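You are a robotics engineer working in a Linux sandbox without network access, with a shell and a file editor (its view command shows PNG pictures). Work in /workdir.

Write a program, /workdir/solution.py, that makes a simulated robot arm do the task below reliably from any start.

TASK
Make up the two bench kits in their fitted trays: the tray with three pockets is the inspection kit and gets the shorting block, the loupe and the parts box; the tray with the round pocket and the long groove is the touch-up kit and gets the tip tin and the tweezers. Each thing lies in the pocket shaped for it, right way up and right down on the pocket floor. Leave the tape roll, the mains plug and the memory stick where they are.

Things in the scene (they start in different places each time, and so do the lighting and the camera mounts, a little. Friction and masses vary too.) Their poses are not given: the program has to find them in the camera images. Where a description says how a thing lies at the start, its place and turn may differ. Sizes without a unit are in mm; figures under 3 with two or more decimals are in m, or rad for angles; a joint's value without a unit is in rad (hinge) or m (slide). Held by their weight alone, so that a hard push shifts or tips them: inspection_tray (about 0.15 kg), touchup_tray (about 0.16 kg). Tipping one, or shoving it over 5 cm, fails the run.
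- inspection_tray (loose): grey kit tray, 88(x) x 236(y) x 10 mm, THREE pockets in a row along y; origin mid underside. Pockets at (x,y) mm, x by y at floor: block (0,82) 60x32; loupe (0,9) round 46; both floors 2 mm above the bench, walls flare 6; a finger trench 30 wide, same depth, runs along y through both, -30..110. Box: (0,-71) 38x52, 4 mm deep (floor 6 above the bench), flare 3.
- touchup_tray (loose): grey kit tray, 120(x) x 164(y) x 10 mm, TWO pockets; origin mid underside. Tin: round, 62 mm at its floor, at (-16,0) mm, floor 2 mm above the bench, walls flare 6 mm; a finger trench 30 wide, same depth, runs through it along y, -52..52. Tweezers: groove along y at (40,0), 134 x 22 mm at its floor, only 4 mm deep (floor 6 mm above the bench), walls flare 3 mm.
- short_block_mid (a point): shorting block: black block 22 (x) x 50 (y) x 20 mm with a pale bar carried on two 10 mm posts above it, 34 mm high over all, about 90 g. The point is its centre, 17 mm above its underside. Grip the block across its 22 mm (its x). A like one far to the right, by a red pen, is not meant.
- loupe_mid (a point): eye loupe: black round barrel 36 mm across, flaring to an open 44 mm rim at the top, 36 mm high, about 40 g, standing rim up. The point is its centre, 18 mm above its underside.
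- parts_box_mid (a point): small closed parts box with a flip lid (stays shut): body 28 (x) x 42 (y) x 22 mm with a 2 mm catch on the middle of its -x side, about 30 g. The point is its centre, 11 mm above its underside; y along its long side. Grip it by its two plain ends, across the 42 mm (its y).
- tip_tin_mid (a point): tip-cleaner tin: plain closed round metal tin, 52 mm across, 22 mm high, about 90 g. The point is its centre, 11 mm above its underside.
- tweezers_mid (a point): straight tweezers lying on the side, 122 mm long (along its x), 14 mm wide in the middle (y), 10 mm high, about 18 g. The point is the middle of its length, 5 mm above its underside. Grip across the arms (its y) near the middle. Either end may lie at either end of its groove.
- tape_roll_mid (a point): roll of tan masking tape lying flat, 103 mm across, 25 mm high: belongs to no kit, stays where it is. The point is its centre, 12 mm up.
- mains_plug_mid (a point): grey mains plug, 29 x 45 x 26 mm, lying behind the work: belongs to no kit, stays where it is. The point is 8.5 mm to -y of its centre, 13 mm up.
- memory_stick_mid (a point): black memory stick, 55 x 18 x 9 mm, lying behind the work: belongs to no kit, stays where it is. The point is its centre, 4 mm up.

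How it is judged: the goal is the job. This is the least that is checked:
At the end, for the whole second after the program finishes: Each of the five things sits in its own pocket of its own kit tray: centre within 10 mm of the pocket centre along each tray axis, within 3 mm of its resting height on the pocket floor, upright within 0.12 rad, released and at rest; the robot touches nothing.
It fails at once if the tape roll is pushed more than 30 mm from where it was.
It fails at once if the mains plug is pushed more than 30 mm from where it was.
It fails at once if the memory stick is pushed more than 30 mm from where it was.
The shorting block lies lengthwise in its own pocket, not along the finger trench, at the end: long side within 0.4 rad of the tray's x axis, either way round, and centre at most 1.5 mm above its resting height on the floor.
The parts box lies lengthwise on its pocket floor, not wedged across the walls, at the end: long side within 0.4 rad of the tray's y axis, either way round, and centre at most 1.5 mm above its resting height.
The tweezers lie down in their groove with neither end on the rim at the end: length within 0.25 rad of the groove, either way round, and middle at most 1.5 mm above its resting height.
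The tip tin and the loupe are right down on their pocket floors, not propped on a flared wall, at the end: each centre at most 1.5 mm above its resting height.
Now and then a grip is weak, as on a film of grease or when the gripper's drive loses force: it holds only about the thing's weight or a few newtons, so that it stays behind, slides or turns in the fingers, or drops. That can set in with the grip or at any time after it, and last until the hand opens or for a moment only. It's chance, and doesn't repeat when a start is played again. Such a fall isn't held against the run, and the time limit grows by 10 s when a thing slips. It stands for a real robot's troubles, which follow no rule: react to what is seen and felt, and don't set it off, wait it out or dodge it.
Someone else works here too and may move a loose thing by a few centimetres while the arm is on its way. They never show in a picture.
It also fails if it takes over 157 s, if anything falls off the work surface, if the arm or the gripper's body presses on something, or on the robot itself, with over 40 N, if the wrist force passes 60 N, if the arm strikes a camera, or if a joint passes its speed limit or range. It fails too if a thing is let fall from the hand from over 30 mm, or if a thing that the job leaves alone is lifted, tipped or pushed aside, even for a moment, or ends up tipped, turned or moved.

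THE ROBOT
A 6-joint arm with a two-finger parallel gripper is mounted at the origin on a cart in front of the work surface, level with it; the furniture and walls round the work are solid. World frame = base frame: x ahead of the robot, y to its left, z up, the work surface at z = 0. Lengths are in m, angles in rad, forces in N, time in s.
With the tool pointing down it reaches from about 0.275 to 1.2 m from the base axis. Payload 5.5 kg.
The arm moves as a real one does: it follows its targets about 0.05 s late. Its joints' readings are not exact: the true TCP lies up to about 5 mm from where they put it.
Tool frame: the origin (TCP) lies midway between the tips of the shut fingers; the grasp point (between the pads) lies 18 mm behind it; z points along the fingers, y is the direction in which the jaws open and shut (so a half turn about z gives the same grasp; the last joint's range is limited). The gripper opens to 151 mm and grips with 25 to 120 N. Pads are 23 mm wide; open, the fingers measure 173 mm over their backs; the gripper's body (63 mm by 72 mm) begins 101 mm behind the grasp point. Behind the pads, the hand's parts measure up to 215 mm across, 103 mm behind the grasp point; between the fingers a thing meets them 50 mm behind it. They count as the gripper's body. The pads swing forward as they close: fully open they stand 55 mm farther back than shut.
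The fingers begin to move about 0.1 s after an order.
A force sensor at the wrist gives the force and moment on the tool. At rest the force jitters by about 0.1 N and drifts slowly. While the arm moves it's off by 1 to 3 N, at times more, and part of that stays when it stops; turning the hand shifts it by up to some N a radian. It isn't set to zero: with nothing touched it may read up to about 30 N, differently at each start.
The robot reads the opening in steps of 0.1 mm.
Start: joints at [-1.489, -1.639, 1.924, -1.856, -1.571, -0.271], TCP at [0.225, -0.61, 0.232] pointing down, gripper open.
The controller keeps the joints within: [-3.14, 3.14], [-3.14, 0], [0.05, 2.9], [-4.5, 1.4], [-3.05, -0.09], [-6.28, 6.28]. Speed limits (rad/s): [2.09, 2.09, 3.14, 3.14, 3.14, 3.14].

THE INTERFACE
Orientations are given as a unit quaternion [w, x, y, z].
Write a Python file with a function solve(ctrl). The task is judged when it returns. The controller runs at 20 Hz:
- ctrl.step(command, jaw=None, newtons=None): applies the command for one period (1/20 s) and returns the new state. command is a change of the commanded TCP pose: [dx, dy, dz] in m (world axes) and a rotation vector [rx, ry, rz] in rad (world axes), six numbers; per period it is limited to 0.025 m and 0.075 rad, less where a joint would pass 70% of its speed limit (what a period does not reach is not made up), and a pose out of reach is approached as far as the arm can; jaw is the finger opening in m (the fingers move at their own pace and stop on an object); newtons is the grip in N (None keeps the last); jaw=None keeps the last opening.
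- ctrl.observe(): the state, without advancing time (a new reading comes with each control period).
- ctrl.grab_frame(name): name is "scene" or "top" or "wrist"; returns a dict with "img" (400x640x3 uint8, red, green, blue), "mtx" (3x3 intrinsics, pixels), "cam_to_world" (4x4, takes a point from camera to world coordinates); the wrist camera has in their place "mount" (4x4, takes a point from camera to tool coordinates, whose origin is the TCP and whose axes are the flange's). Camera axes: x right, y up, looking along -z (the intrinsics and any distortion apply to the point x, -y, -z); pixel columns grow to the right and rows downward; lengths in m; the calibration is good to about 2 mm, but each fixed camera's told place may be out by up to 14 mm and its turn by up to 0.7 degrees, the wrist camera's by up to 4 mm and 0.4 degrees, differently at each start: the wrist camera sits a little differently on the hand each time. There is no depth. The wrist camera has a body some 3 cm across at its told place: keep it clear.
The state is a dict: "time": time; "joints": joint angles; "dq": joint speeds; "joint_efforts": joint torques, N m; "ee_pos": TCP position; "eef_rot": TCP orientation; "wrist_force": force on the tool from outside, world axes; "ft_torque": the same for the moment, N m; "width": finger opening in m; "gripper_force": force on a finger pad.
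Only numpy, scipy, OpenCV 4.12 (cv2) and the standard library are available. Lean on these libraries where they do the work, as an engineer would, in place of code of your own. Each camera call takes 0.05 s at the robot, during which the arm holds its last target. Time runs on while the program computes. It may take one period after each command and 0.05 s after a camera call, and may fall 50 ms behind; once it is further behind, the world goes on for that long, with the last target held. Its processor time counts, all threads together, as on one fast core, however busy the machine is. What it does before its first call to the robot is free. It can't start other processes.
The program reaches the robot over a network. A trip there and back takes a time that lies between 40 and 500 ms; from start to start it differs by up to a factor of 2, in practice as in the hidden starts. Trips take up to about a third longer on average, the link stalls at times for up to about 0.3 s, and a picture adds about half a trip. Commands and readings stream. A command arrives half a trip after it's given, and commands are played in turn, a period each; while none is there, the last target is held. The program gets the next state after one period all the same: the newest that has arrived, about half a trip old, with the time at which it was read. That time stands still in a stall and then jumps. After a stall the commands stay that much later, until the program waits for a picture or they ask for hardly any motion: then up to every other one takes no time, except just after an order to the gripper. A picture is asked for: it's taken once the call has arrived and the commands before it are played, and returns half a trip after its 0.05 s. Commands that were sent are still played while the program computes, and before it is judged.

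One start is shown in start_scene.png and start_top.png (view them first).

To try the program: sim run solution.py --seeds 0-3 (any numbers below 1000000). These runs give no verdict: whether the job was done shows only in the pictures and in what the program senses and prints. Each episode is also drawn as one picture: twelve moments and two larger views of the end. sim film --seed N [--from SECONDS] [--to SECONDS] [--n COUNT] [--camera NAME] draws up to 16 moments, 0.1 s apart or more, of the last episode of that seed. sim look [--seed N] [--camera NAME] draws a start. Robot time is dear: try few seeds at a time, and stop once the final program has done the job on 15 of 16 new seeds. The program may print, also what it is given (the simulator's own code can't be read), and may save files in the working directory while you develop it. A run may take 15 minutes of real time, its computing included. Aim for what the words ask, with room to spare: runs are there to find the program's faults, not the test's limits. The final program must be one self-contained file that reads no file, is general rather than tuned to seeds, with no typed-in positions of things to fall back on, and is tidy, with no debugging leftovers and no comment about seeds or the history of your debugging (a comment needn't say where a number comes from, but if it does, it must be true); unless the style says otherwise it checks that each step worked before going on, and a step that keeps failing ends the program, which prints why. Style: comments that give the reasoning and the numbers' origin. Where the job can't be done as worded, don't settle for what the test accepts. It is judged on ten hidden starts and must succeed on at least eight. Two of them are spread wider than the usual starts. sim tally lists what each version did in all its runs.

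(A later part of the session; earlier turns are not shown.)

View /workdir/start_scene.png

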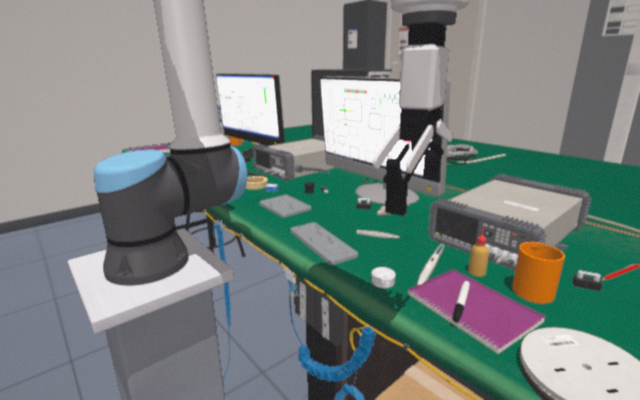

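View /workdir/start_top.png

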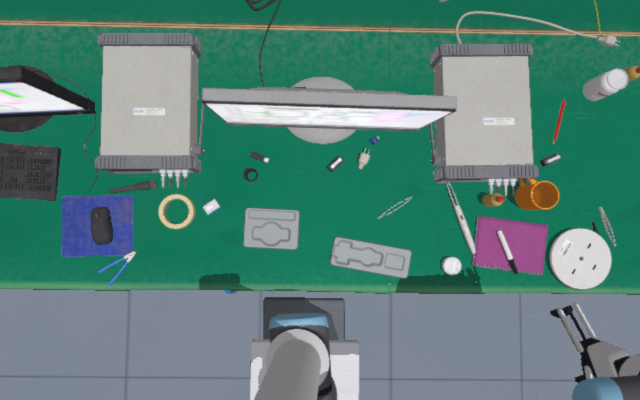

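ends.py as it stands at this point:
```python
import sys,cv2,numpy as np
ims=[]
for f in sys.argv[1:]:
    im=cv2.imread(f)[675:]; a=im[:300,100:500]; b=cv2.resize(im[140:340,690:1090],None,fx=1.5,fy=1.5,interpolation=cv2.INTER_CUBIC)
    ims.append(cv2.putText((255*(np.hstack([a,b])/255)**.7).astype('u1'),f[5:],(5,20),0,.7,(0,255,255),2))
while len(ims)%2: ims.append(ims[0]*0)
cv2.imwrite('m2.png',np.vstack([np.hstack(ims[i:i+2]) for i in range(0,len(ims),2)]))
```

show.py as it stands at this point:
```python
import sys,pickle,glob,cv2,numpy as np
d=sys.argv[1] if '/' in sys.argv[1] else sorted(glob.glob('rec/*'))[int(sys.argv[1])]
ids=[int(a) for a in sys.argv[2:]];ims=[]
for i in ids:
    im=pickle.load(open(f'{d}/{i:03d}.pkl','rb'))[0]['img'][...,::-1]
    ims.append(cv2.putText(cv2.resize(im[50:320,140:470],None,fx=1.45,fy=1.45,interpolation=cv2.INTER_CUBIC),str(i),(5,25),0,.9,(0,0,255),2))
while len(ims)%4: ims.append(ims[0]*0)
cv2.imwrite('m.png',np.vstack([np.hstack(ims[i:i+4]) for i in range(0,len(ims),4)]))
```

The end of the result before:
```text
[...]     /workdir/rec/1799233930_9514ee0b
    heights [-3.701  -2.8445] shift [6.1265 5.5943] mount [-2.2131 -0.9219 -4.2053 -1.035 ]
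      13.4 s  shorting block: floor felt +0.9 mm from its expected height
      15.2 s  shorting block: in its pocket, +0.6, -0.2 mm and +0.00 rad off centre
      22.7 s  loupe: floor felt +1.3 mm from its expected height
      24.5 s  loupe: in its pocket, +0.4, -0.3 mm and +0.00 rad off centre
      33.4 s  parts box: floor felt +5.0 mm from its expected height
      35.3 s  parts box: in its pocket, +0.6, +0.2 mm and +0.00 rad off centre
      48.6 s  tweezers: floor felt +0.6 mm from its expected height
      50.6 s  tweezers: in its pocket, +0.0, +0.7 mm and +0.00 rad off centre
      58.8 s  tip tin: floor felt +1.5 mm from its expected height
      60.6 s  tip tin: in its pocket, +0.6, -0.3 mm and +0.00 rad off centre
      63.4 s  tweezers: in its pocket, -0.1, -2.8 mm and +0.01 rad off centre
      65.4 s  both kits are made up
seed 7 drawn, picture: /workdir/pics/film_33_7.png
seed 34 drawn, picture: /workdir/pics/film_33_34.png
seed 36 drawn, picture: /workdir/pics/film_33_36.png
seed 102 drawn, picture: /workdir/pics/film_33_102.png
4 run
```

```bash
cd /workdir && for d in 1799233924_180a2454 1799233930_44a632e2 1799233930_9514ee0b; do grep -E "pic \[ ?0\.(69|7)|closed 4[01]|in_hand [^0]|in_hand 0.0[0-9]" rec/$d/log.txt | cut -c1-100; echo; done; awk '$1>25 && $1<36' rec/1799233930_9514ee0b/log.txt | cut -c1-130; python3 ends.py pics/film_33_*.png; python3 show.py rec/1799233930_9514ee0b 14 15 16 17 18 19 31 32
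```

View /workdir/m2.png

View /workdir/m.png

```text
  20.1 #10 closed 40.0
  29.6 #14 pic [ 0.7077  0.1394  0.0713 -4.6734] w=49.9 gf=0.0
  30.7 #15 pic [ 0.7062  0.1378  0.0283 -4.6569] w=49.9 gf=0.0
  31.8 #15 closed 41.8
  32.7 #16 pic [ 0.7059  0.1376  0.0253 -4.6647] w=41.8 gf=25.4

  20.7 #10 closed 40.0
  21.6 #11 in_hand None
  25.6 #14 closed 40.0
  36.1 #19 pic [ 0.7032 -0.1347  0.0713 -2.0459] w=49.9 gf=0.0
  37.2 #20 pic [ 0.7039 -0.1331  0.0283 -2.0339] w=49.9 gf=0.0
  38.2 #20 closed 41.6
  39.1 #21 pic [ 0.704  -0.133   0.0253 -2.0363] w=41.6 gf=25.4

  26.1 #14 pic [ 0.7151  0.0671  0.0716 -2.0054] w=49.9 gf=0.0
  27.1 #15 pic [ 0.7156  0.0687  0.0286 -1.9904] w=49.9 gf=0.0
  28.4 #15 closed 41.9
  29.3 #16 pic [ 0.7155  0.0692  0.0257 -1.9959] w=40.9 gf=31.6
  29.3 #16 in_hand 0.0013178469948546734
  31.7 #17 in_hand 0.0006064185726752317

  26.1 #14 pic [ 0.7151  0.0671  0.0716 -2.0054] w=49.9 gf=0.0
  26.1 #14    fit parts box [ 0.7156  0.0687 -0.0034  1.1511] sc 0.98 seen 0.93 moved [ 0.5  1.6 -0.  14.9]
  26.1 #14    fit parts box [ 0.7156  0.0687 -0.0034  1.1512] sc 0.98 seen 0.93 moved [-0.   0.  -0.   0.1]
  27.1 #15 pic [ 0.7156  0.0687  0.0286 -1.9904] w=49.9 gf=0.0
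  27.1 #15    fit parts box [ 0.7155  0.0692 -0.0034  1.1458] sc 0.98 seen 1.00 moved [-0.1  0.5 -0.  -5.4]
  27.1 #15    fit parts box [ 0.7155  0.0692 -0.0034  1.1457] sc 0.98 seen 1.00 moved [-0.   0.  -0.  -0.1]
  28.4 #15 closed 41.9
  29.3 #16 pic [ 0.7155  0.0692  0.0257 -1.9959] w=40.9 gf=31.6
  29.3 #16    fit parts box [ 0.7149  0.068   0.0206 -1.9435] sc 0.87 seen 0.53 moved [-0.5 -1.2 -0.  52.4]
  29.3 #16    fit parts box [ 0.7155  0.0692  0.0206 -1.9959] sc 0.43 seen 0.53 moved [0. 0. 0. 0.]
  29.3 #16 in_hand 0.0013178469948546734
  31.7 #17 pic [ 0.3933  0.1094  0.0261 -3.17  ] w=40.9 gf=31.6
  31.7 #17    fit parts box [ 0.3927  0.1095  0.021  -3.1755] sc 0.82 seen 0.52 moved [-0.6  0.  -0.  -5.5]
  31.7 #17    fit parts box [ 0.3933  0.1094  0.021  -3.17  ] sc 0.57 seen 0.52 moved [0. 0. 0. 0.]
  31.7 #17 in_hand 0.0006064185726752317
  31.7 #17    fit inspection tray [ 0.3947  0.1803 -0.0028 -0.0279] sc 0.99 seen 0.81 moved [-0.5 -0.1 -0.   0.5]
  33.4 #17 feel True at 0.0132 lowest (np.float64(0.0052123332143968635),)
  33.4 #17 SAY parts box: floor felt +5.0 mm from its expected height
  35.3 #18 pic [ 0.3931  0.1093  0.072  -3.1695] w=60.0 gf=0.0
  35.3 #18    fit inspection tray [ 0.3947  0.1803 -0.0028 -0.0265] sc 0.99 seen 0.83 moved [-0.1  0.  -0.   1.4]
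  35.3 #18    fit parts box [ 0.3933  0.1095  0.0032 -0.0219] sc 0.86 seen 1.00 moved [0.6 0.2 0.  4.6]
  35.3 #18    fit parts box [ 0.3933  0.1095  0.0032 -0.0218] sc 0.86 seen 1.00 moved [ 0.  -0.   0.   0.1]
  35.3 #18    fit parts box [ 0.3928  0.1094  0.0032 -0.0265] sc 0.86 seen 1.00 moved [0. 0. 0. 0.]
  35.3 #18 SAY parts box: in its pocket, +0.6, +0.2 mm and +0.00 rad off centre
```

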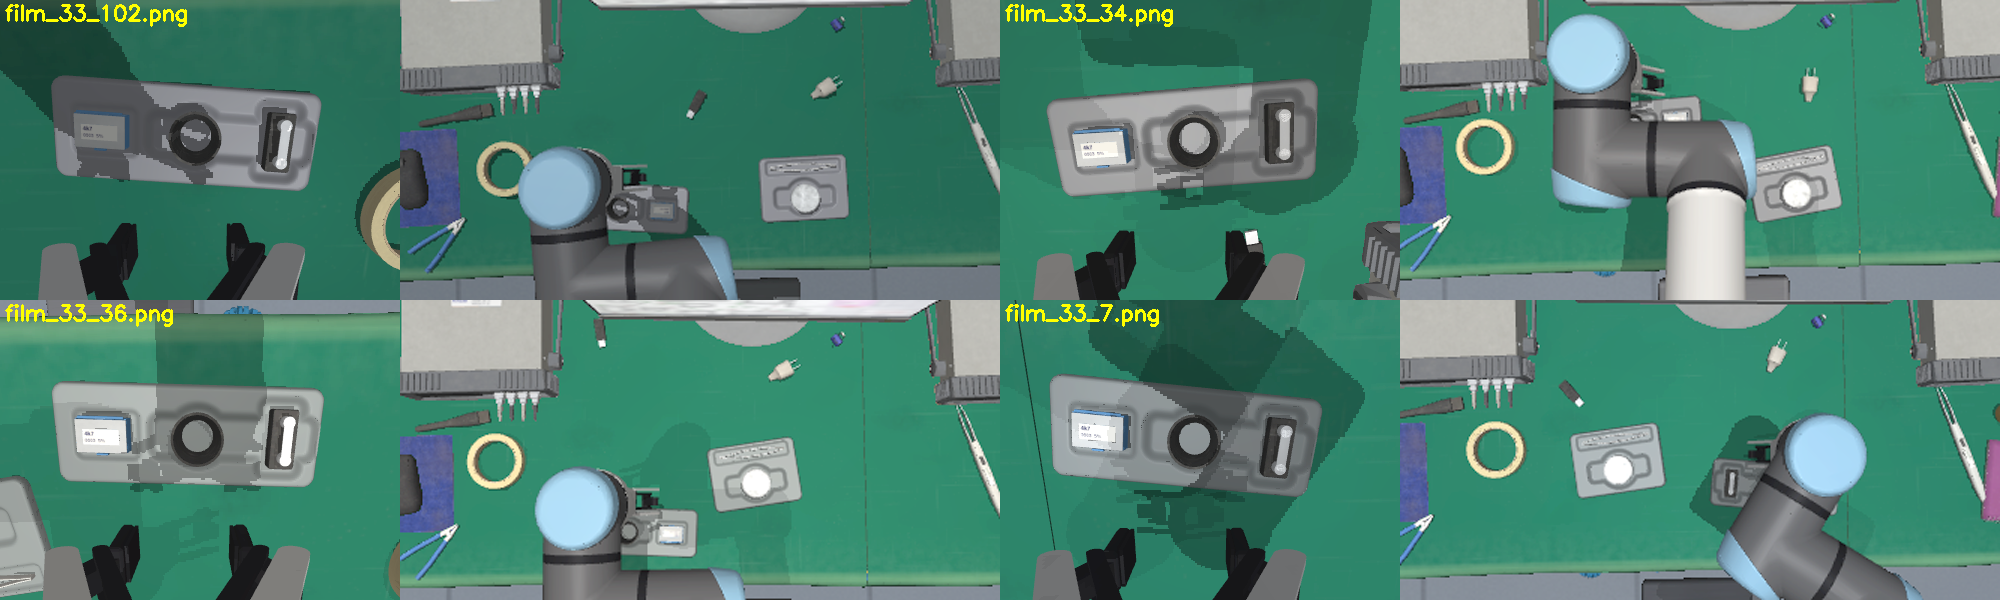

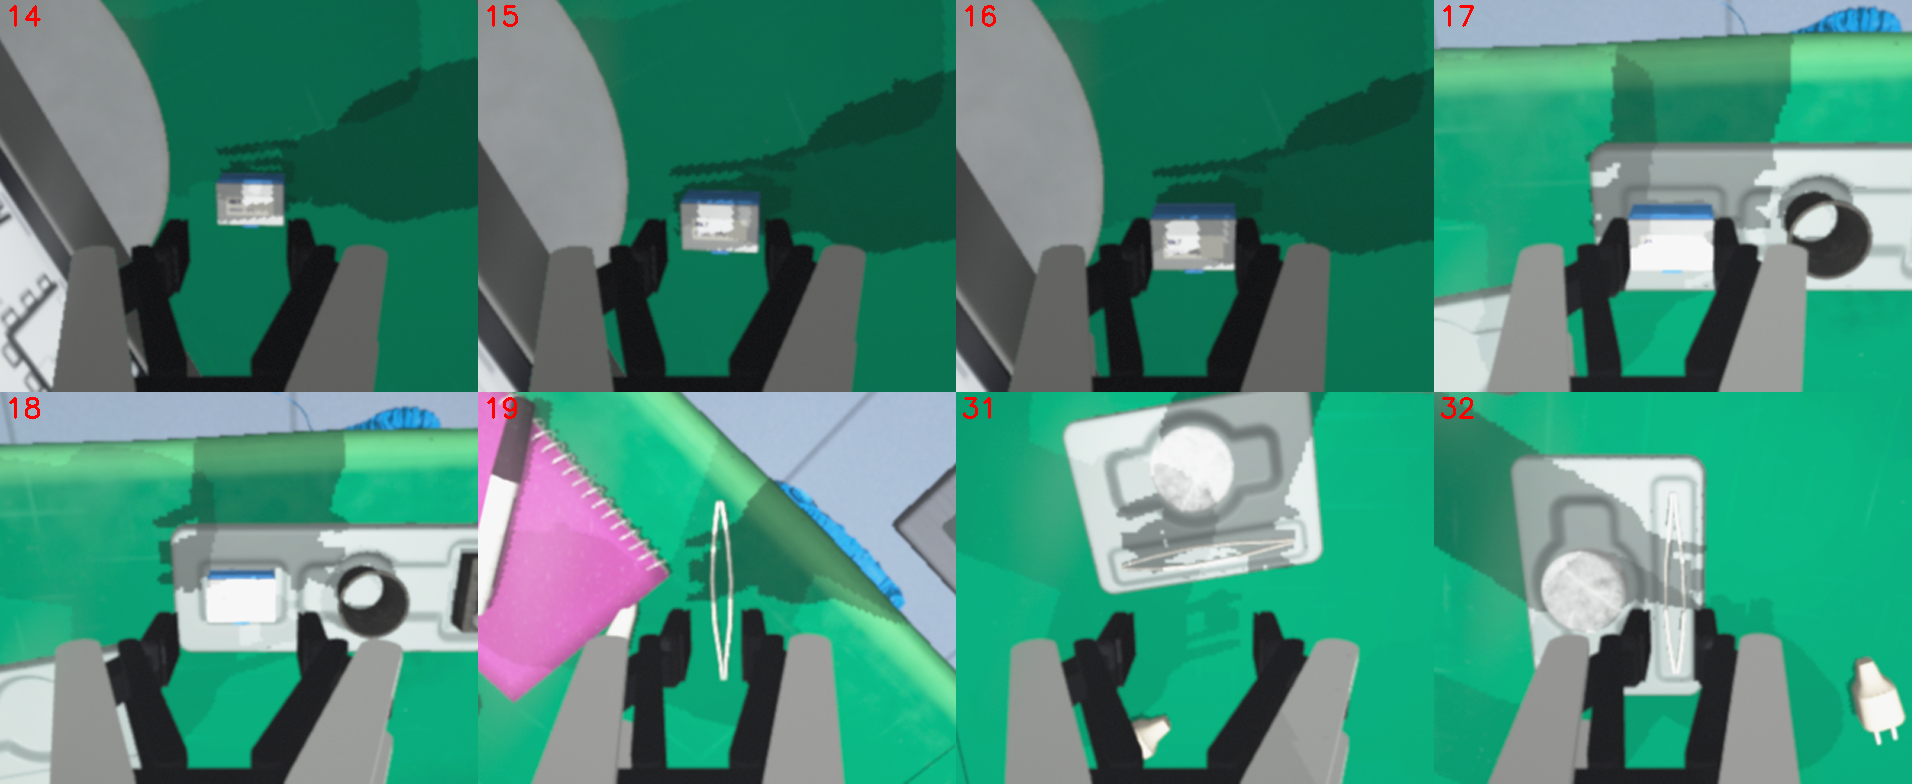

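```bash
cd /workdir && md5sum solution.py && sim run solution.py --seeds 104-107 2>&1 | tee f1.txt && python3 ends.py $(ls -t pics/film_*_10[4-7].png | sort)
```

View /workdir/m2.png

```text
f0162e5335b712092c6b4f285c9712c5  solution.py
seed 104: ran (71.06 s, 1.61 s of it while the program computed)
  peaks (forces smoothed over 0.04 s; joint_speed as a share of its limit): {'wrist_N': 19.68, 'joint_speed': 0.6}
  printed:
      14.0 s  shorting block: floor felt +0.9 mm from its expected height
      16.1 s  shorting block: in its pocket, +0.5, -0.1 mm and +0.01 rad off centre
      24.2 s  loupe: floor felt +1.2 mm from its expected height
      26.2 s  loupe: in its pocket, +0.2, -0.2 mm and +0.00 rad off centre
      36.5 s  parts box: floor felt +0.5 mm from its expected height
      38.6 s  parts box: in its pocket, +0.0, -0.6 mm and -0.01 rad off centre
      50.1 s  tweezers: floor felt +0.8 mm from its expected height
      52.2 s  tweezers: in its pocket, -0.0, -0.3 mm and +0.01 rad off centre
      64.7 s  tip tin: floor felt +1.4 mm from its expected height
      67.0 s  tip tin: in its pocket, +0.5, -0.4 mm and +0.00 rad off centre
      69.7 s  both kits are made up
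seed 105: ran (66.91 s, 1.64 s of it while the program computed)
  peaks (forces smoothed over 0.04 s; joint_speed as a share of its limit): {'wrist_N': 27.1, 'joint_speed': 0.61}; upsets: ['short_block was moved 29 mm at 4.4 s']
  printed:
      13.0 s  shorting block: floor felt +1.5 mm from its expected height
      14.9 s  shorting block: in its pocket, +0.7, -0.2 mm and +0.00 rad off centre
      23.5 s  loupe: floor felt +1.0 mm from its expected height
      25.4 s  loupe: in its pocket, +0.1, -0.3 mm and +0.00 rad off centre
      35.2 s  parts box: floor felt +0.9 mm from its expected height
      37.0 s  parts box: in its pocket, +0.3, -0.7 mm and +0.01 rad off centre
      49.1 s  tweezers: floor felt +0.9 mm from its expected height
      51.0 s  tweezers: in its pocket, -0.1, +1.1 mm and -0.00 rad off centre
      61.3 s  tip tin: floor not felt
      63.2 s  tip tin: in its pocket, +0.2, -0.0 mm and +0.00 rad off centre
      65.6 s  both kits are made up
seed 106: ran (72.66 s, 1.38 s of it while the program computed)
  peaks (forces smoothed over 0.04 s; joint_speed as a share of its limit): {'wrist_N': 21.95, 'joint_speed': 0.6}
  printed:
      15.1 s  shorting block: floor felt +1.0 mm from its expected height
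      17.1 s  shorting block: in its pocket, +0.3, -0.6 mm and +0.00 rad off centre
      25.1 s  loupe: floor felt +1.6 mm from its expected height
      27.0 s  loupe: in its pocket, +0.3, -0.6 mm and +0.00 rad off centre
      39.7 s  parts box: floor felt +0.2 mm from its expected height
      42.1 s  parts box: in its pocket, -0.3, -0.2 mm and -0.01 rad off centre
      53.6 s  tweezers: floor felt -0.0 mm from its expected height
      55.6 s  tweezers: in its pocket, -0.1, -0.1 mm and +0.00 rad off centre
      66.6 s  tip tin: floor felt +1.0 mm from its expected height
      68.6 s  tip tin: in its pocket, +0.9, -0.3 mm and +0.00 rad off centre
      71.2 s  both kits are made up
seed 107: ran (70.47 s, 1.58 s of it while the program computed)
  peaks (forces smoothed over 0.04 s; joint_speed as a share of its limit): {'wrist_N': 21.98, 'joint_speed': 0.55}
  printed:
      14.4 s  shorting block: floor felt +1.1 mm from its expected height
      16.5 s  shorting block: in its pocket, +0.7, -0.4 mm and +0.01 rad off centre
      26.3 s  loupe: floor felt +1.5 mm from its expected height
      28.3 s  loupe: in its pocket, -0.8, -0.1 mm and +0.00 rad off centre
      37.4 s  parts box: floor felt +0.6 mm from its expected height
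      39.4 s  parts box: in its pocket, +0.4, -0.3 mm and -0.00 rad off centre
      51.5 s  tweezers: floor felt +0.8 mm from its expected height
      53.6 s  tweezers: in its pocket, -0.0, +0.0 mm and -0.00 rad off centre
      64.5 s  tip tin: floor felt +1.6 mm from its expected height
      66.5 s  tip tin: in its pocket, +0.3, -0.3 mm and +0.00 rad off centre
      69.1 s  both kits are made up
seed 104 drawn, picture: /workdir/pics/film_37_104.png
seed 105 drawn, picture: /workdir/pics/film_37_105.png
seed 106 drawn, picture: /workdir/pics/film_37_106.png
seed 107 drawn, picture: /workdir/pics/film_37_107.png
4 run
```

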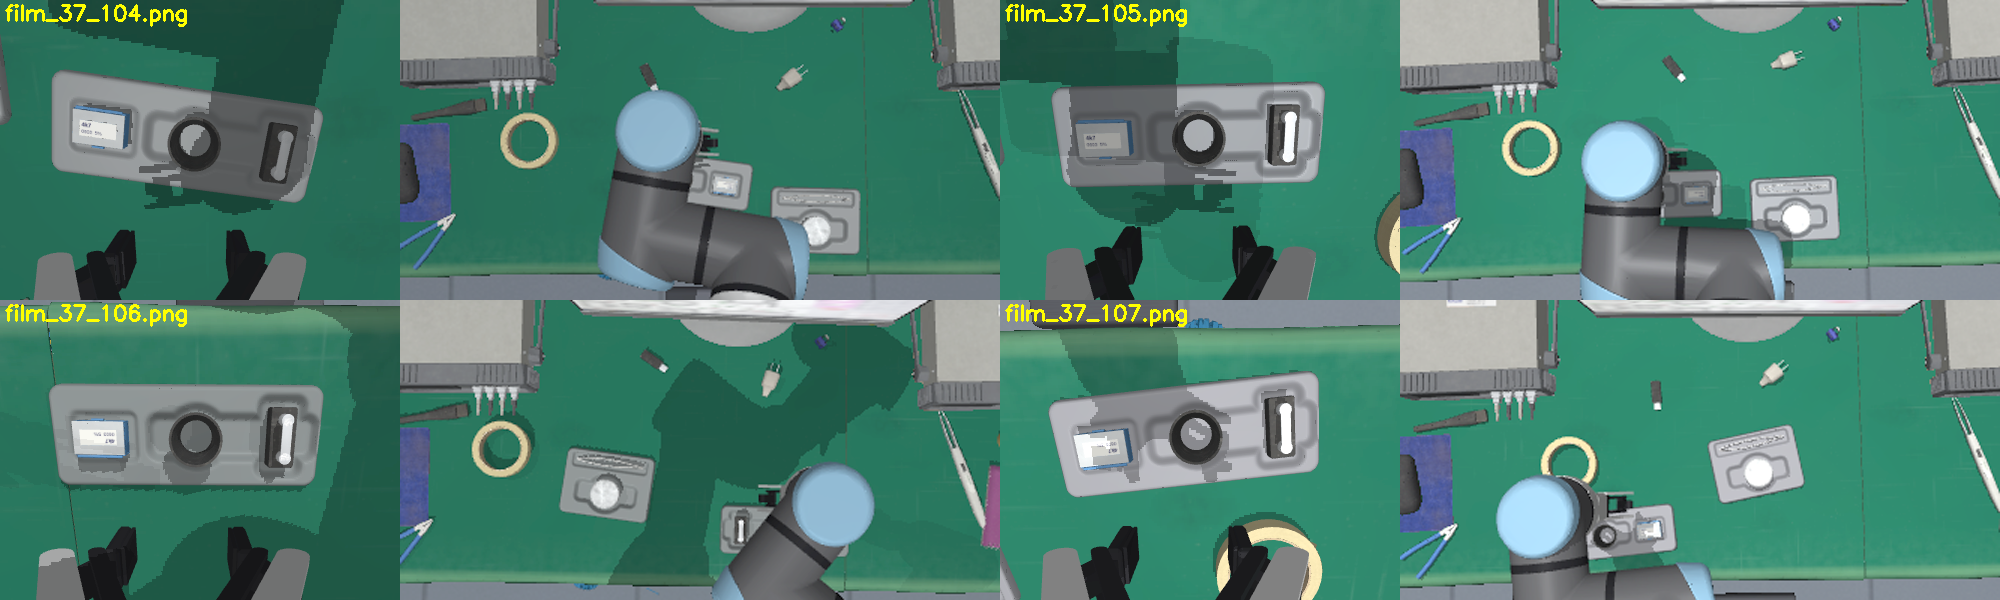

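```bash
cd /workdir && sim run solution.py --seeds 108-111 2>&1 | tee f2.txt && python3 ends.py $(grep -o 'pics/film.*png' f2.txt)
```

View /workdir/m2.png

```text
seed 108: ran (64.19 s, 1.63 s of it while the program computed)
  peaks (forces smoothed over 0.04 s; joint_speed as a share of its limit): {'wrist_N': 23.16, 'joint_speed': 0.6}; upsets: ['short_block was moved 27 mm at 4.2 s']
  printed:
      11.9 s  shorting block: floor felt +3.9 mm from its expected height
      13.9 s  shorting block: in its pocket, +0.4, -0.7 mm and +0.01 rad off centre
      22.1 s  loupe: floor felt +1.4 mm from its expected height
      24.0 s  loupe: in its pocket, +0.4, -0.4 mm and +0.00 rad off centre
      35.4 s  parts box: floor felt -3.0 mm from its expected height
      37.5 s  parts box: in its pocket, -0.8, -0.2 mm and +0.00 rad off centre
      47.5 s  tweezers: floor felt +1.1 mm from its expected height
      49.4 s  tweezers: in its pocket, -0.2, +0.1 mm and -0.00 rad off centre
      58.5 s  tip tin: floor felt +1.8 mm from its expected height
      60.4 s  tip tin: in its pocket, +0.2, -0.4 mm and +0.00 rad off centre
      62.8 s  both kits are made up
seed 109: ran (73.83 s, 1.54 s of it while the program computed)
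  peaks (forces smoothed over 0.04 s; joint_speed as a share of its limit): {'wrist_N': 29.34, 'joint_speed': 0.55}
  printed:
      15.7 s  shorting block: floor felt +1.1 mm from its expected height
      17.6 s  shorting block: in its pocket, +0.4, -0.2 mm and +0.00 rad off centre
      27.7 s  loupe: floor felt +1.2 mm from its expected height
      29.5 s  loupe: in its pocket, -0.7, -0.4 mm and +0.00 rad off centre
      43.5 s  parts box: floor felt +0.0 mm from its expected height
      45.5 s  parts box: in its pocket, +0.0, -0.2 mm and -0.01 rad off centre
      56.0 s  tweezers: floor felt +1.0 mm from its expected height
      58.2 s  tweezers: in its pocket, -0.3, -1.3 mm and +0.01 rad off centre
      67.5 s  tip tin: floor felt +1.1 mm from its expected height
      69.5 s  tip tin: in its pocket, -0.3, +0.1 mm and +0.00 rad off centre
      72.4 s  both kits are made up
seed 110: ran (70.73 s, 1.4 s of it while the program computed)
  peaks (forces smoothed over 0.04 s; joint_speed as a share of its limit): {'wrist_N': 18.01, 'joint_speed': 0.62}
  printed:
      14.7 s  shorting block: floor felt +0.8 mm from its expected height
      16.6 s  shorting block: in its pocket, +0.1, +0.2 mm and -0.00 rad off centre
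      27.1 s  loupe: floor felt +0.8 mm from its expected height
      29.2 s  loupe: in its pocket, +0.1, -0.2 mm and +0.00 rad off centre
      37.6 s  parts box: floor felt +0.5 mm from its expected height
      39.5 s  parts box: in its pocket, +0.2, +0.1 mm and +0.00 rad off centre
      50.8 s  tweezers: floor felt -0.7 mm from its expected height
      52.7 s  tweezers: in its pocket, +0.2, +0.3 mm and -0.00 rad off centre
      64.9 s  tip tin: floor felt +0.4 mm from its expected height
      66.8 s  tip tin: in its pocket, +0.0, +1.0 mm and +0.00 rad off centre
      69.4 s  both kits are made up
seed 111: ran (69.3 s, 1.36 s of it while the program computed)
  peaks (forces smoothed over 0.04 s; joint_speed as a share of its limit): {'wrist_N': 22.97, 'joint_speed': 0.58}
  printed:
      16.0 s  shorting block: floor felt +1.3 mm from its expected height
      18.0 s  shorting block: in its pocket, +0.7, -0.4 mm and +0.00 rad off centre
      25.6 s  loupe: floor felt +1.6 mm from its expected height
      27.4 s  loupe: in its pocket, +0.2, -0.3 mm and +0.00 rad off centre
      32.5 s  parts box: slipped on lifting
      40.1 s  parts box: floor felt +0.9 mm from its expected height
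      42.0 s  parts box: in its pocket, +0.3, -0.4 mm and +0.00 rad off centre
      52.0 s  tweezers: floor felt +0.8 mm from its expected height
      53.9 s  tweezers: in its pocket, -0.0, -0.1 mm and +0.00 rad off centre
      63.7 s  tip tin: floor felt +0.9 mm from its expected height
      65.6 s  tip tin: in its pocket, -0.0, -0.5 mm and +0.00 rad off centre
      68.0 s  both kits are made up
seed 108 drawn, picture: /workdir/pics/film_41_108.png
seed 109 drawn, picture: /workdir/pics/film_41_109.png
seed 110 drawn, picture: /workdir/pics/film_41_110.png
seed 111 drawn, picture: /workdir/pics/film_41_111.png
4 run
```

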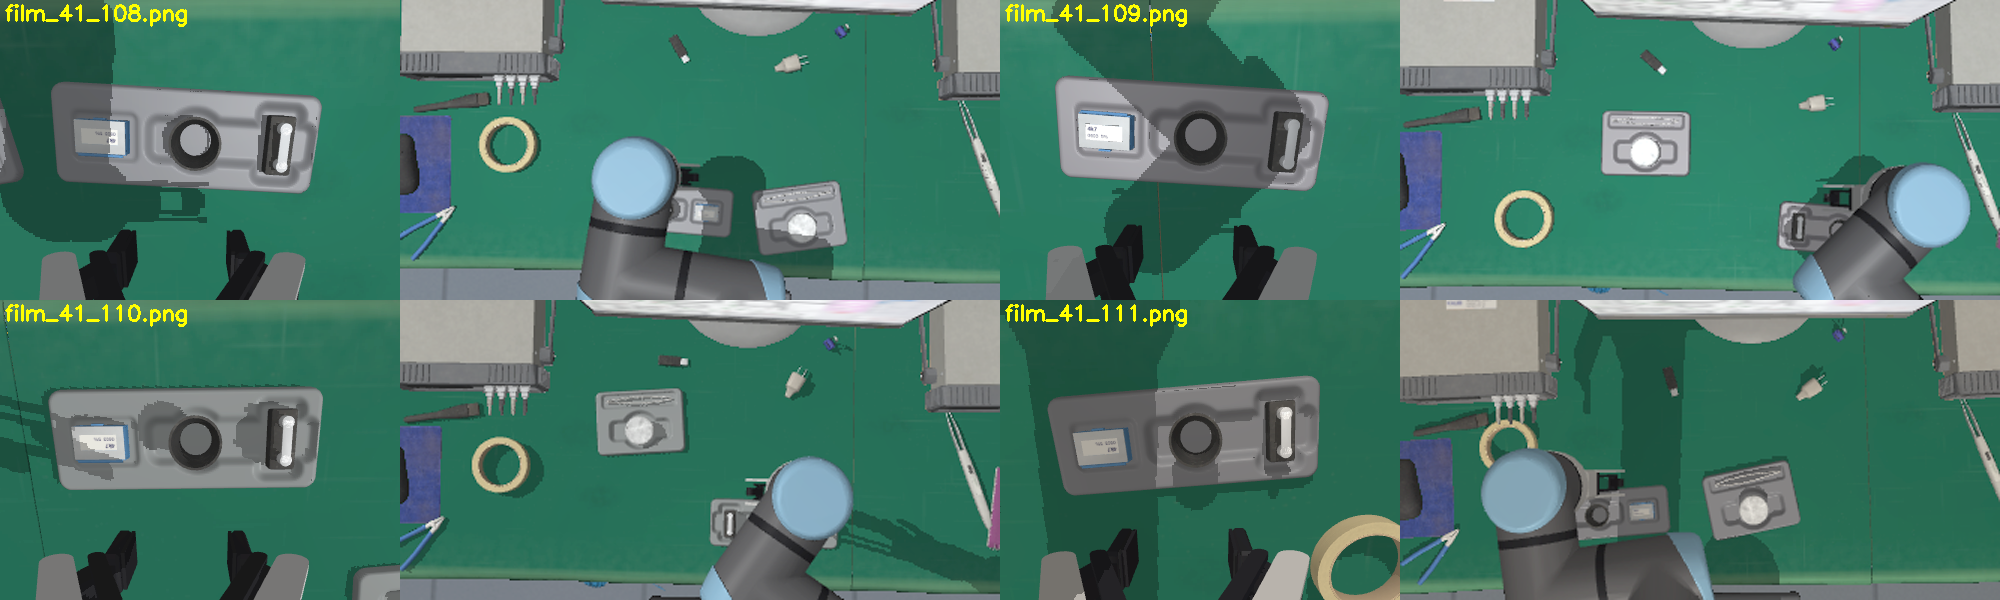

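```bash
cd /workdir && sim run solution.py --seeds 112-115 2>&1 | tee f3.txt && python3 ends.py $(grep -o 'pics/film.*png' f3.txt)
```

View /workdir/m2.png

```text
seed 112: ran (73.39 s, 1.29 s of it while the program computed)
  peaks (forces smoothed over 0.04 s; joint_speed as a share of its limit): {'wrist_N': 17.59, 'joint_speed': 0.56}
  printed:
      17.6 s  shorting block: floor felt +0.4 mm from its expected height
      19.8 s  shorting block: in its pocket, +0.3, -0.2 mm and -0.00 rad off centre
      27.7 s  loupe: floor felt +0.6 mm from its expected height
      29.7 s  loupe: in its pocket, -0.2, +0.2 mm and +0.00 rad off centre
      39.7 s  parts box: floor felt +0.6 mm from its expected height
      41.7 s  parts box: in its pocket, +0.0, +0.1 mm and +0.00 rad off centre
      52.0 s  tweezers: floor felt +0.5 mm from its expected height
      54.4 s  tweezers: in its pocket, -0.0, +0.2 mm and -0.00 rad off centre
      67.6 s  tip tin: floor felt +1.3 mm from its expected height
      69.5 s  tip tin: in its pocket, -0.2, +0.1 mm and +0.00 rad off centre
      72.0 s  both kits are made up
seed 113: ran (68.65 s, 1.75 s of it while the program computed)
  peaks (forces smoothed over 0.04 s; joint_speed as a share of its limit): {'wrist_N': 17.89, 'joint_speed': 0.55}
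  printed:
      14.2 s  shorting block: floor felt +1.5 mm from its expected height
      16.2 s  shorting block: in its pocket, +0.5, -0.2 mm and +0.00 rad off centre
      27.2 s  loupe: floor felt +0.1 mm from its expected height
      29.0 s  loupe: in its pocket, -0.1, -0.0 mm and +0.00 rad off centre
      37.9 s  parts box: floor felt +1.0 mm from its expected height
      39.8 s  parts box: in its pocket, +0.3, +0.2 mm and +0.00 rad off centre
      49.8 s  tweezers: floor felt +1.0 mm from its expected height
      52.0 s  tweezers: in its pocket, +0.0, +2.5 mm and +0.00 rad off centre
      60.4 s  tip tin: floor felt +1.4 mm from its expected height
      62.4 s  tip tin: in its pocket, -0.0, -0.1 mm and +0.00 rad off centre
      65.3 s  tweezers: in its pocket, +0.1, +2.4 mm and +0.00 rad off centre
      67.2 s  both kits are made up
seed 114: ran (71.58 s, 1.5 s of it while the program computed)
  peaks (forces smoothed over 0.04 s; joint_speed as a share of its limit): {'wrist_N': 25.76, 'joint_speed': 0.58}
  printed:
      15.0 s  shorting block: floor felt +0.8 mm from its expected height
      16.8 s  shorting block: in its pocket, -0.1, -0.4 mm and -0.00 rad off centre
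      26.7 s  loupe: floor felt +1.0 mm from its expected height
      28.6 s  loupe: in its pocket, -0.3, -0.1 mm and +0.00 rad off centre
      40.3 s  parts box: floor felt +1.1 mm from its expected height
      42.2 s  parts box: in its pocket, +0.7, -0.6 mm and +0.01 rad off centre
      52.1 s  tweezers: floor felt +0.4 mm from its expected height
      54.2 s  tweezers: in its pocket, +0.0, -0.0 mm and +0.00 rad off centre
      65.7 s  tip tin: floor felt +1.6 mm from its expected height
      67.7 s  tip tin: in its pocket, +0.5, -0.3 mm and +0.00 rad off centre
      70.2 s  both kits are made up
seed 115: ran (69.63 s, 1.49 s of it while the program computed)
  peaks (forces smoothed over 0.04 s; joint_speed as a share of its limit): {'wrist_N': 20.19, 'joint_speed': 0.56}
  printed:
      15.2 s  shorting block: floor not felt
      17.2 s  shorting block: in its pocket, +0.4, -0.4 mm and +0.00 rad off centre
      25.4 s  loupe: floor felt +1.0 mm from its expected height
      27.2 s  loupe: in its pocket, +0.3, -0.4 mm and +0.00 rad off centre
      34.9 s  parts box: floor felt +1.0 mm from its expected height
      36.8 s  parts box: in its pocket, +0.3, -0.0 mm and -0.01 rad off centre
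      49.3 s  tweezers: floor felt +0.3 mm from its expected height
      51.2 s  tweezers: in its pocket, -0.3, -0.0 mm and +0.00 rad off centre
      63.4 s  tip tin: floor not felt
      65.4 s  tip tin: in its pocket, +0.2, +0.0 mm and +0.00 rad off centre
      68.2 s  both kits are made up
seed 112 drawn, picture: /workdir/pics/film_45_112.png
seed 113 drawn, picture: /workdir/pics/film_45_113.png
seed 114 drawn, picture: /workdir/pics/film_45_114.png
seed 115 drawn, picture: /workdir/pics/film_45_115.png
4 run
```

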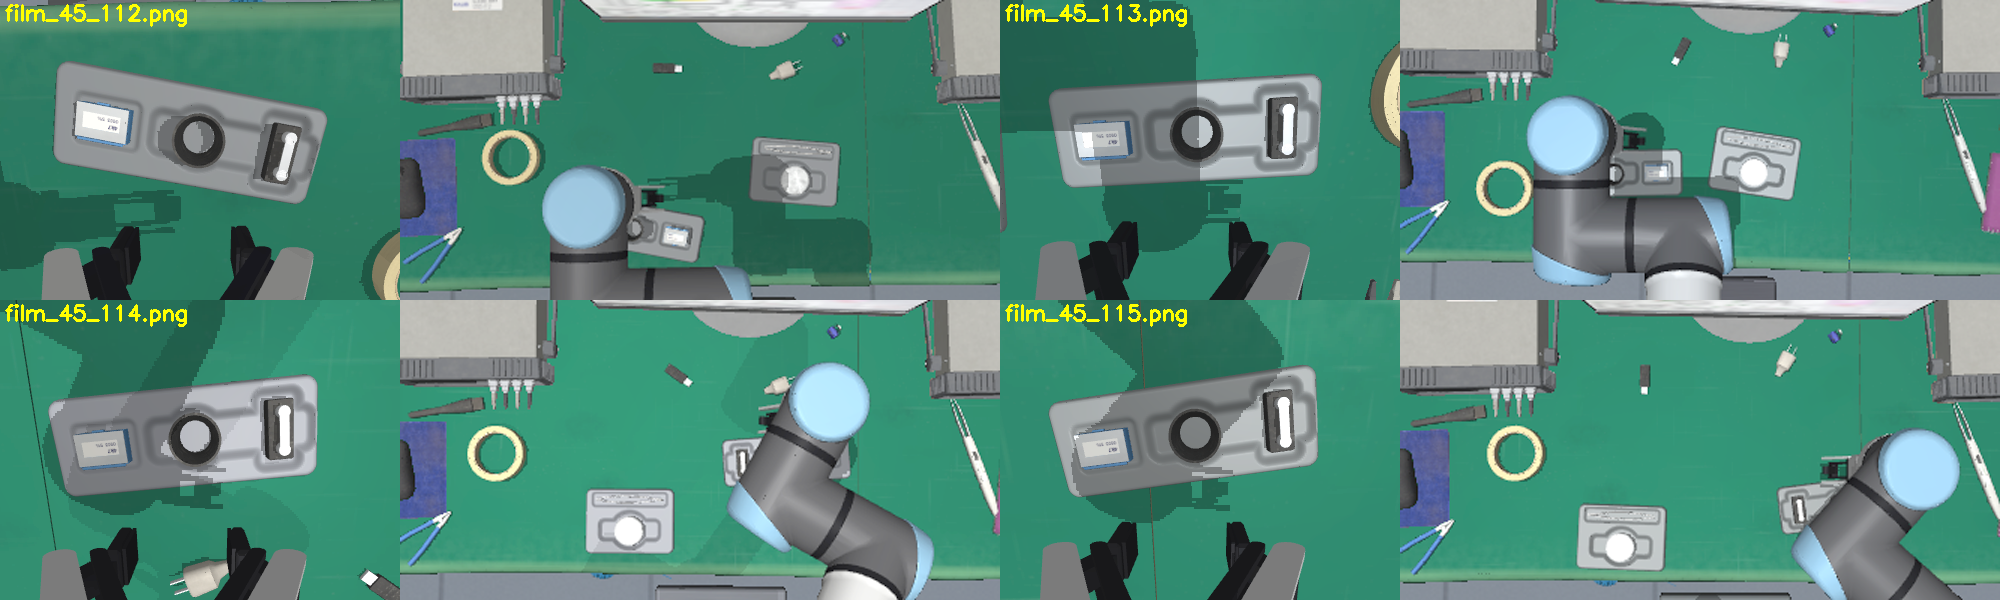

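```bash
cd /workdir && sim run solution.py --seeds 116-119 2>&1 | tee f4.txt && python3 ends.py $(grep -o 'pics/film.*png' f4.txt); sim tally | tail -8; md5sum solution.py
```

View /workdir/m2.png

```text
seed 116: ran (78.61 s, 1.38 s of it while the program computed)
  peaks (forces smoothed over 0.04 s; joint_speed as a share of its limit): {'wrist_N': 17.07, 'joint_speed': 0.6}
  printed:
      15.8 s  shorting block: floor felt +0.5 mm from its expected height
      17.9 s  shorting block: in its pocket, +0.1, -0.2 mm and +0.00 rad off centre
      29.5 s  loupe: floor felt -0.0 mm from its expected height
      31.6 s  loupe: in its pocket, -0.1, +0.0 mm and +0.00 rad off centre
      43.3 s  parts box: floor felt +0.5 mm from its expected height
      45.6 s  parts box: in its pocket, +0.9, -0.2 mm and +0.00 rad off centre
      59.8 s  tweezers: floor felt +0.3 mm from its expected height
      61.8 s  tweezers: in its pocket, -0.1, -0.4 mm and +0.00 rad off centre
      72.2 s  tip tin: floor felt +1.4 mm from its expected height
      74.5 s  tip tin: in its pocket, -0.3, +0.1 mm and +0.00 rad off centre
      77.2 s  both kits are made up
seed 117: ran (67.48 s, 0.99 s of it while the program computed)
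  peaks (forces smoothed over 0.04 s; joint_speed as a share of its limit): {'wrist_N': 14.23, 'joint_speed': 0.61}; upsets: ['short_block was moved 29 mm at 2.4 s']
  printed:
      14.0 s  shorting block: floor felt +1.3 mm from its expected height
      15.8 s  shorting block: in its pocket, +0.4, +0.0 mm and -0.00 rad off centre
      23.0 s  loupe: floor felt +1.2 mm from its expected height
      24.8 s  loupe: in its pocket, +0.3, -0.0 mm and +0.00 rad off centre
      34.5 s  parts box: floor felt +1.4 mm from its expected height
      36.8 s  parts box: in its pocket, +0.5, -0.5 mm and -0.01 rad off centre
      48.4 s  tweezers: floor felt -1.9 mm from its expected height
      50.4 s  tweezers: in its pocket, -0.1, -0.8 mm and +0.00 rad off centre
      61.6 s  tip tin: floor felt -0.2 mm from its expected height
      63.5 s  tip tin: in its pocket, -0.7, -0.7 mm and +0.00 rad off centre
      66.1 s  both kits are made up
seed 118: ran (79.17 s, 1.29 s of it while the program computed)
  peaks (forces smoothed over 0.04 s; joint_speed as a share of its limit): {'wrist_N': 22.49, 'joint_speed': 0.6}; upsets: ['short_block was moved 15 mm at 4.4 s']
  printed:
      14.1 s  shorting block: floor felt +0.9 mm from its expected height
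      16.0 s  shorting block: in its pocket, +0.1, -0.2 mm and +0.00 rad off centre
      23.0 s  loupe: the grip feels weak, so it is put back
      31.7 s  loupe: floor felt +0.9 mm from its expected height
      33.7 s  loupe: in its pocket, -0.0, -0.3 mm and +0.00 rad off centre
      45.5 s  parts box: floor felt +1.2 mm from its expected height
      47.3 s  parts box: in its pocket, -0.1, -0.3 mm and -0.00 rad off centre
      59.5 s  tweezers: floor felt +1.0 mm from its expected height
      61.4 s  tweezers: in its pocket, -0.5, -0.3 mm and +0.00 rad off centre
      73.0 s  tip tin: floor felt +1.5 mm from its expected height
      75.1 s  tip tin: in its pocket, +0.0, -0.0 mm and +0.00 rad off centre
      77.8 s  both kits are made up
seed 119: ran (79.43 s, 1.6 s of it while the program computed)
  peaks (forces smoothed over 0.04 s; joint_speed as a share of its limit): {'wrist_N': 14.69, 'joint_speed': 0.59}; upsets: ['short_block was moved 27 mm at 2.3 s']
  printed:
      18.9 s  shorting block: floor not felt
      21.0 s  shorting block: in its pocket, -0.1, -0.2 mm and -0.00 rad off centre
      31.8 s  loupe: floor felt +2.1 mm from its expected height
      33.9 s  loupe: in its pocket, -0.4, -0.6 mm and +0.00 rad off centre
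      42.8 s  parts box: floor felt +1.2 mm from its expected height
      44.8 s  parts box: in its pocket, +0.6, -0.1 mm and -0.00 rad off centre
      58.7 s  tweezers: floor felt +1.2 mm from its expected height
      61.0 s  tweezers: in its pocket, -0.2, -0.0 mm and -0.01 rad off centre
      73.2 s  tip tin: floor felt +0.5 mm from its expected height
      75.4 s  tip tin: in its pocket, -0.7, +0.1 mm and +0.00 rad off centre
      78.1 s  both kits are made up
seed 116 drawn, picture: /workdir/pics/film_49_116.png
seed 117 drawn, picture: /workdir/pics/film_49_117.png
seed 118 drawn, picture: /workdir/pics/film_49_118.png
seed 119 drawn, picture: /workdir/pics/film_49_119.png
4 run
version 7, dev.py: 4 runs, on seeds 1-4; peak wrist force 22 N, highest fall 0 mm, largest shift of a thing to be left alone 0 mm
version 8, devdrop.py: 3 runs, on seeds 6-8; peak wrist force 79 N, highest fall 11 mm, largest shift of a thing to be left alone 0 mm
version 9, devdrop.py: 4 runs, on seeds 6-9; peak wrist force 24 N, highest fall 17 mm, largest shift of a thing to be left alone 0 mm
version 10, devdrop.py: 3 runs, on seeds 10-12; peak wrist force 20 N, highest fall 27 mm, largest shift of a thing to be left alone 0 mm
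version 11, devtip.py: 2 runs, on seeds 20,41; peak wrist force 19 N, highest fall 3 mm, largest shift of a thing to be left alone 0 mm
version 12, solution.py: 4 runs, on seeds 100-103; peak wrist force 29 N, highest fall 7 mm, largest shift of a thing to be left alone 0 mm
version 13, dev.py: 4 runs, on seeds 7,34,36,102; peak wrist force 27 N, highest fall 0 mm, largest shift of a thing to be left alone 0 mm
version 14, solution.py as it stands: 16 runs, on seeds 104-119; peak wrist force 29 N, highest fall 0 mm, largest shift of a thing to be left alone 0 mm
f0162e5335b712092c6b4f285c9712c5  solution.py
```

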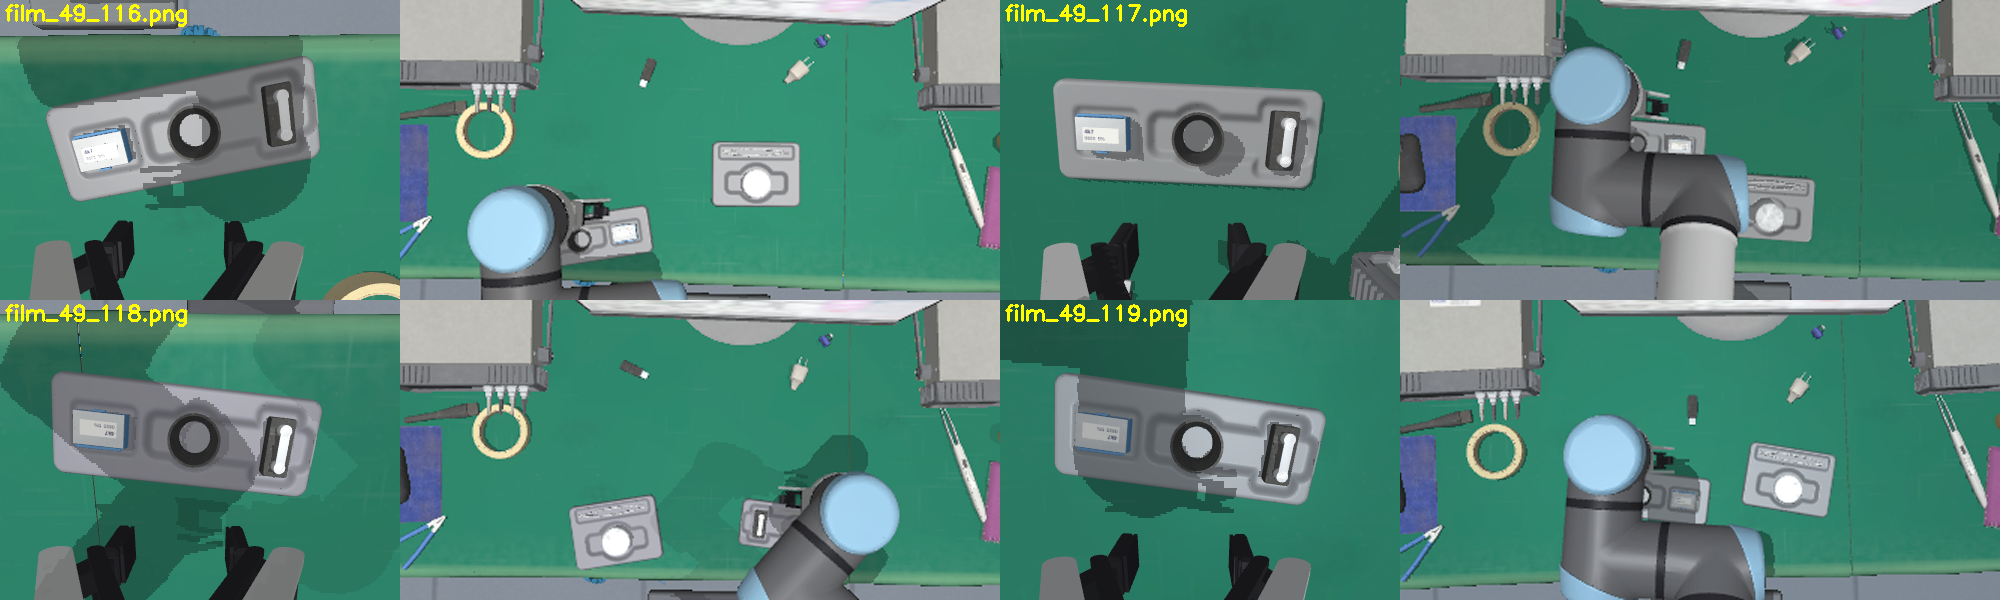

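```bash
cd /workdir && grep -n -i -E "seed|debug|pickle|[^.]open\(|TODO|^import|^from" solution.py; wc -l solution.py; cat f[1-4].txt | grep -c "both kits"; cat f[1-4].txt | grep -E "not felt|slipped|weak|dropped|moved" | cut -c1-170
```

```text
11:from dataclasses import dataclass
12:from typing import Callable
14:import cv2
15:import numpy as np
16:from numpy.lib.stride_tricks import sliding_window_view
17:from scipy.ndimage import convolve1d
18:from scipy.optimize import least_squares
19:from scipy.spatial.transform import Rotation
614:    def open(self, width):
1307 solution.py
16
  peaks (forces smoothed over 0.04 s; joint_speed as a share of its limit): {'wrist_N': 27.1, 'joint_speed': 0.61}; upsets: ['short_block was moved 29 mm at 4.4 s']
      61.3 s  tip tin: floor not felt
  peaks (forces smoothed over 0.04 s; joint_speed as a share of its limit): {'wrist_N': 23.16, 'joint_speed': 0.6}; upsets: ['short_block was moved 27 mm at 4.2 s']
      32.5 s  parts box: slipped on lifting
      15.2 s  shorting block: floor not felt
      63.4 s  tip tin: floor not felt
  peaks (forces smoothed over 0.04 s; joint_speed as a share of its limit): {'wrist_N': 14.23, 'joint_speed': 0.61}; upsets: ['short_block was moved 29 mm at 2.4 s']
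  peaks (forces smoothed over 0.04 s; joint_speed as a share of its limit): {'wrist_N': 22.49, 'joint_speed': 0.6}; upsets: ['short_block was moved 15 mm at 4.4 s']
      23.0 s  loupe: the grip feels weak, so it is put back
  peaks (forces smoothed over 0.04 s; joint_speed as a share of its limit): {'wrist_N': 14.69, 'joint_speed': 0.59}; upsets: ['short_block was moved 27 mm at 2.3 s']
      18.9 s  shorting block: floor not felt
```

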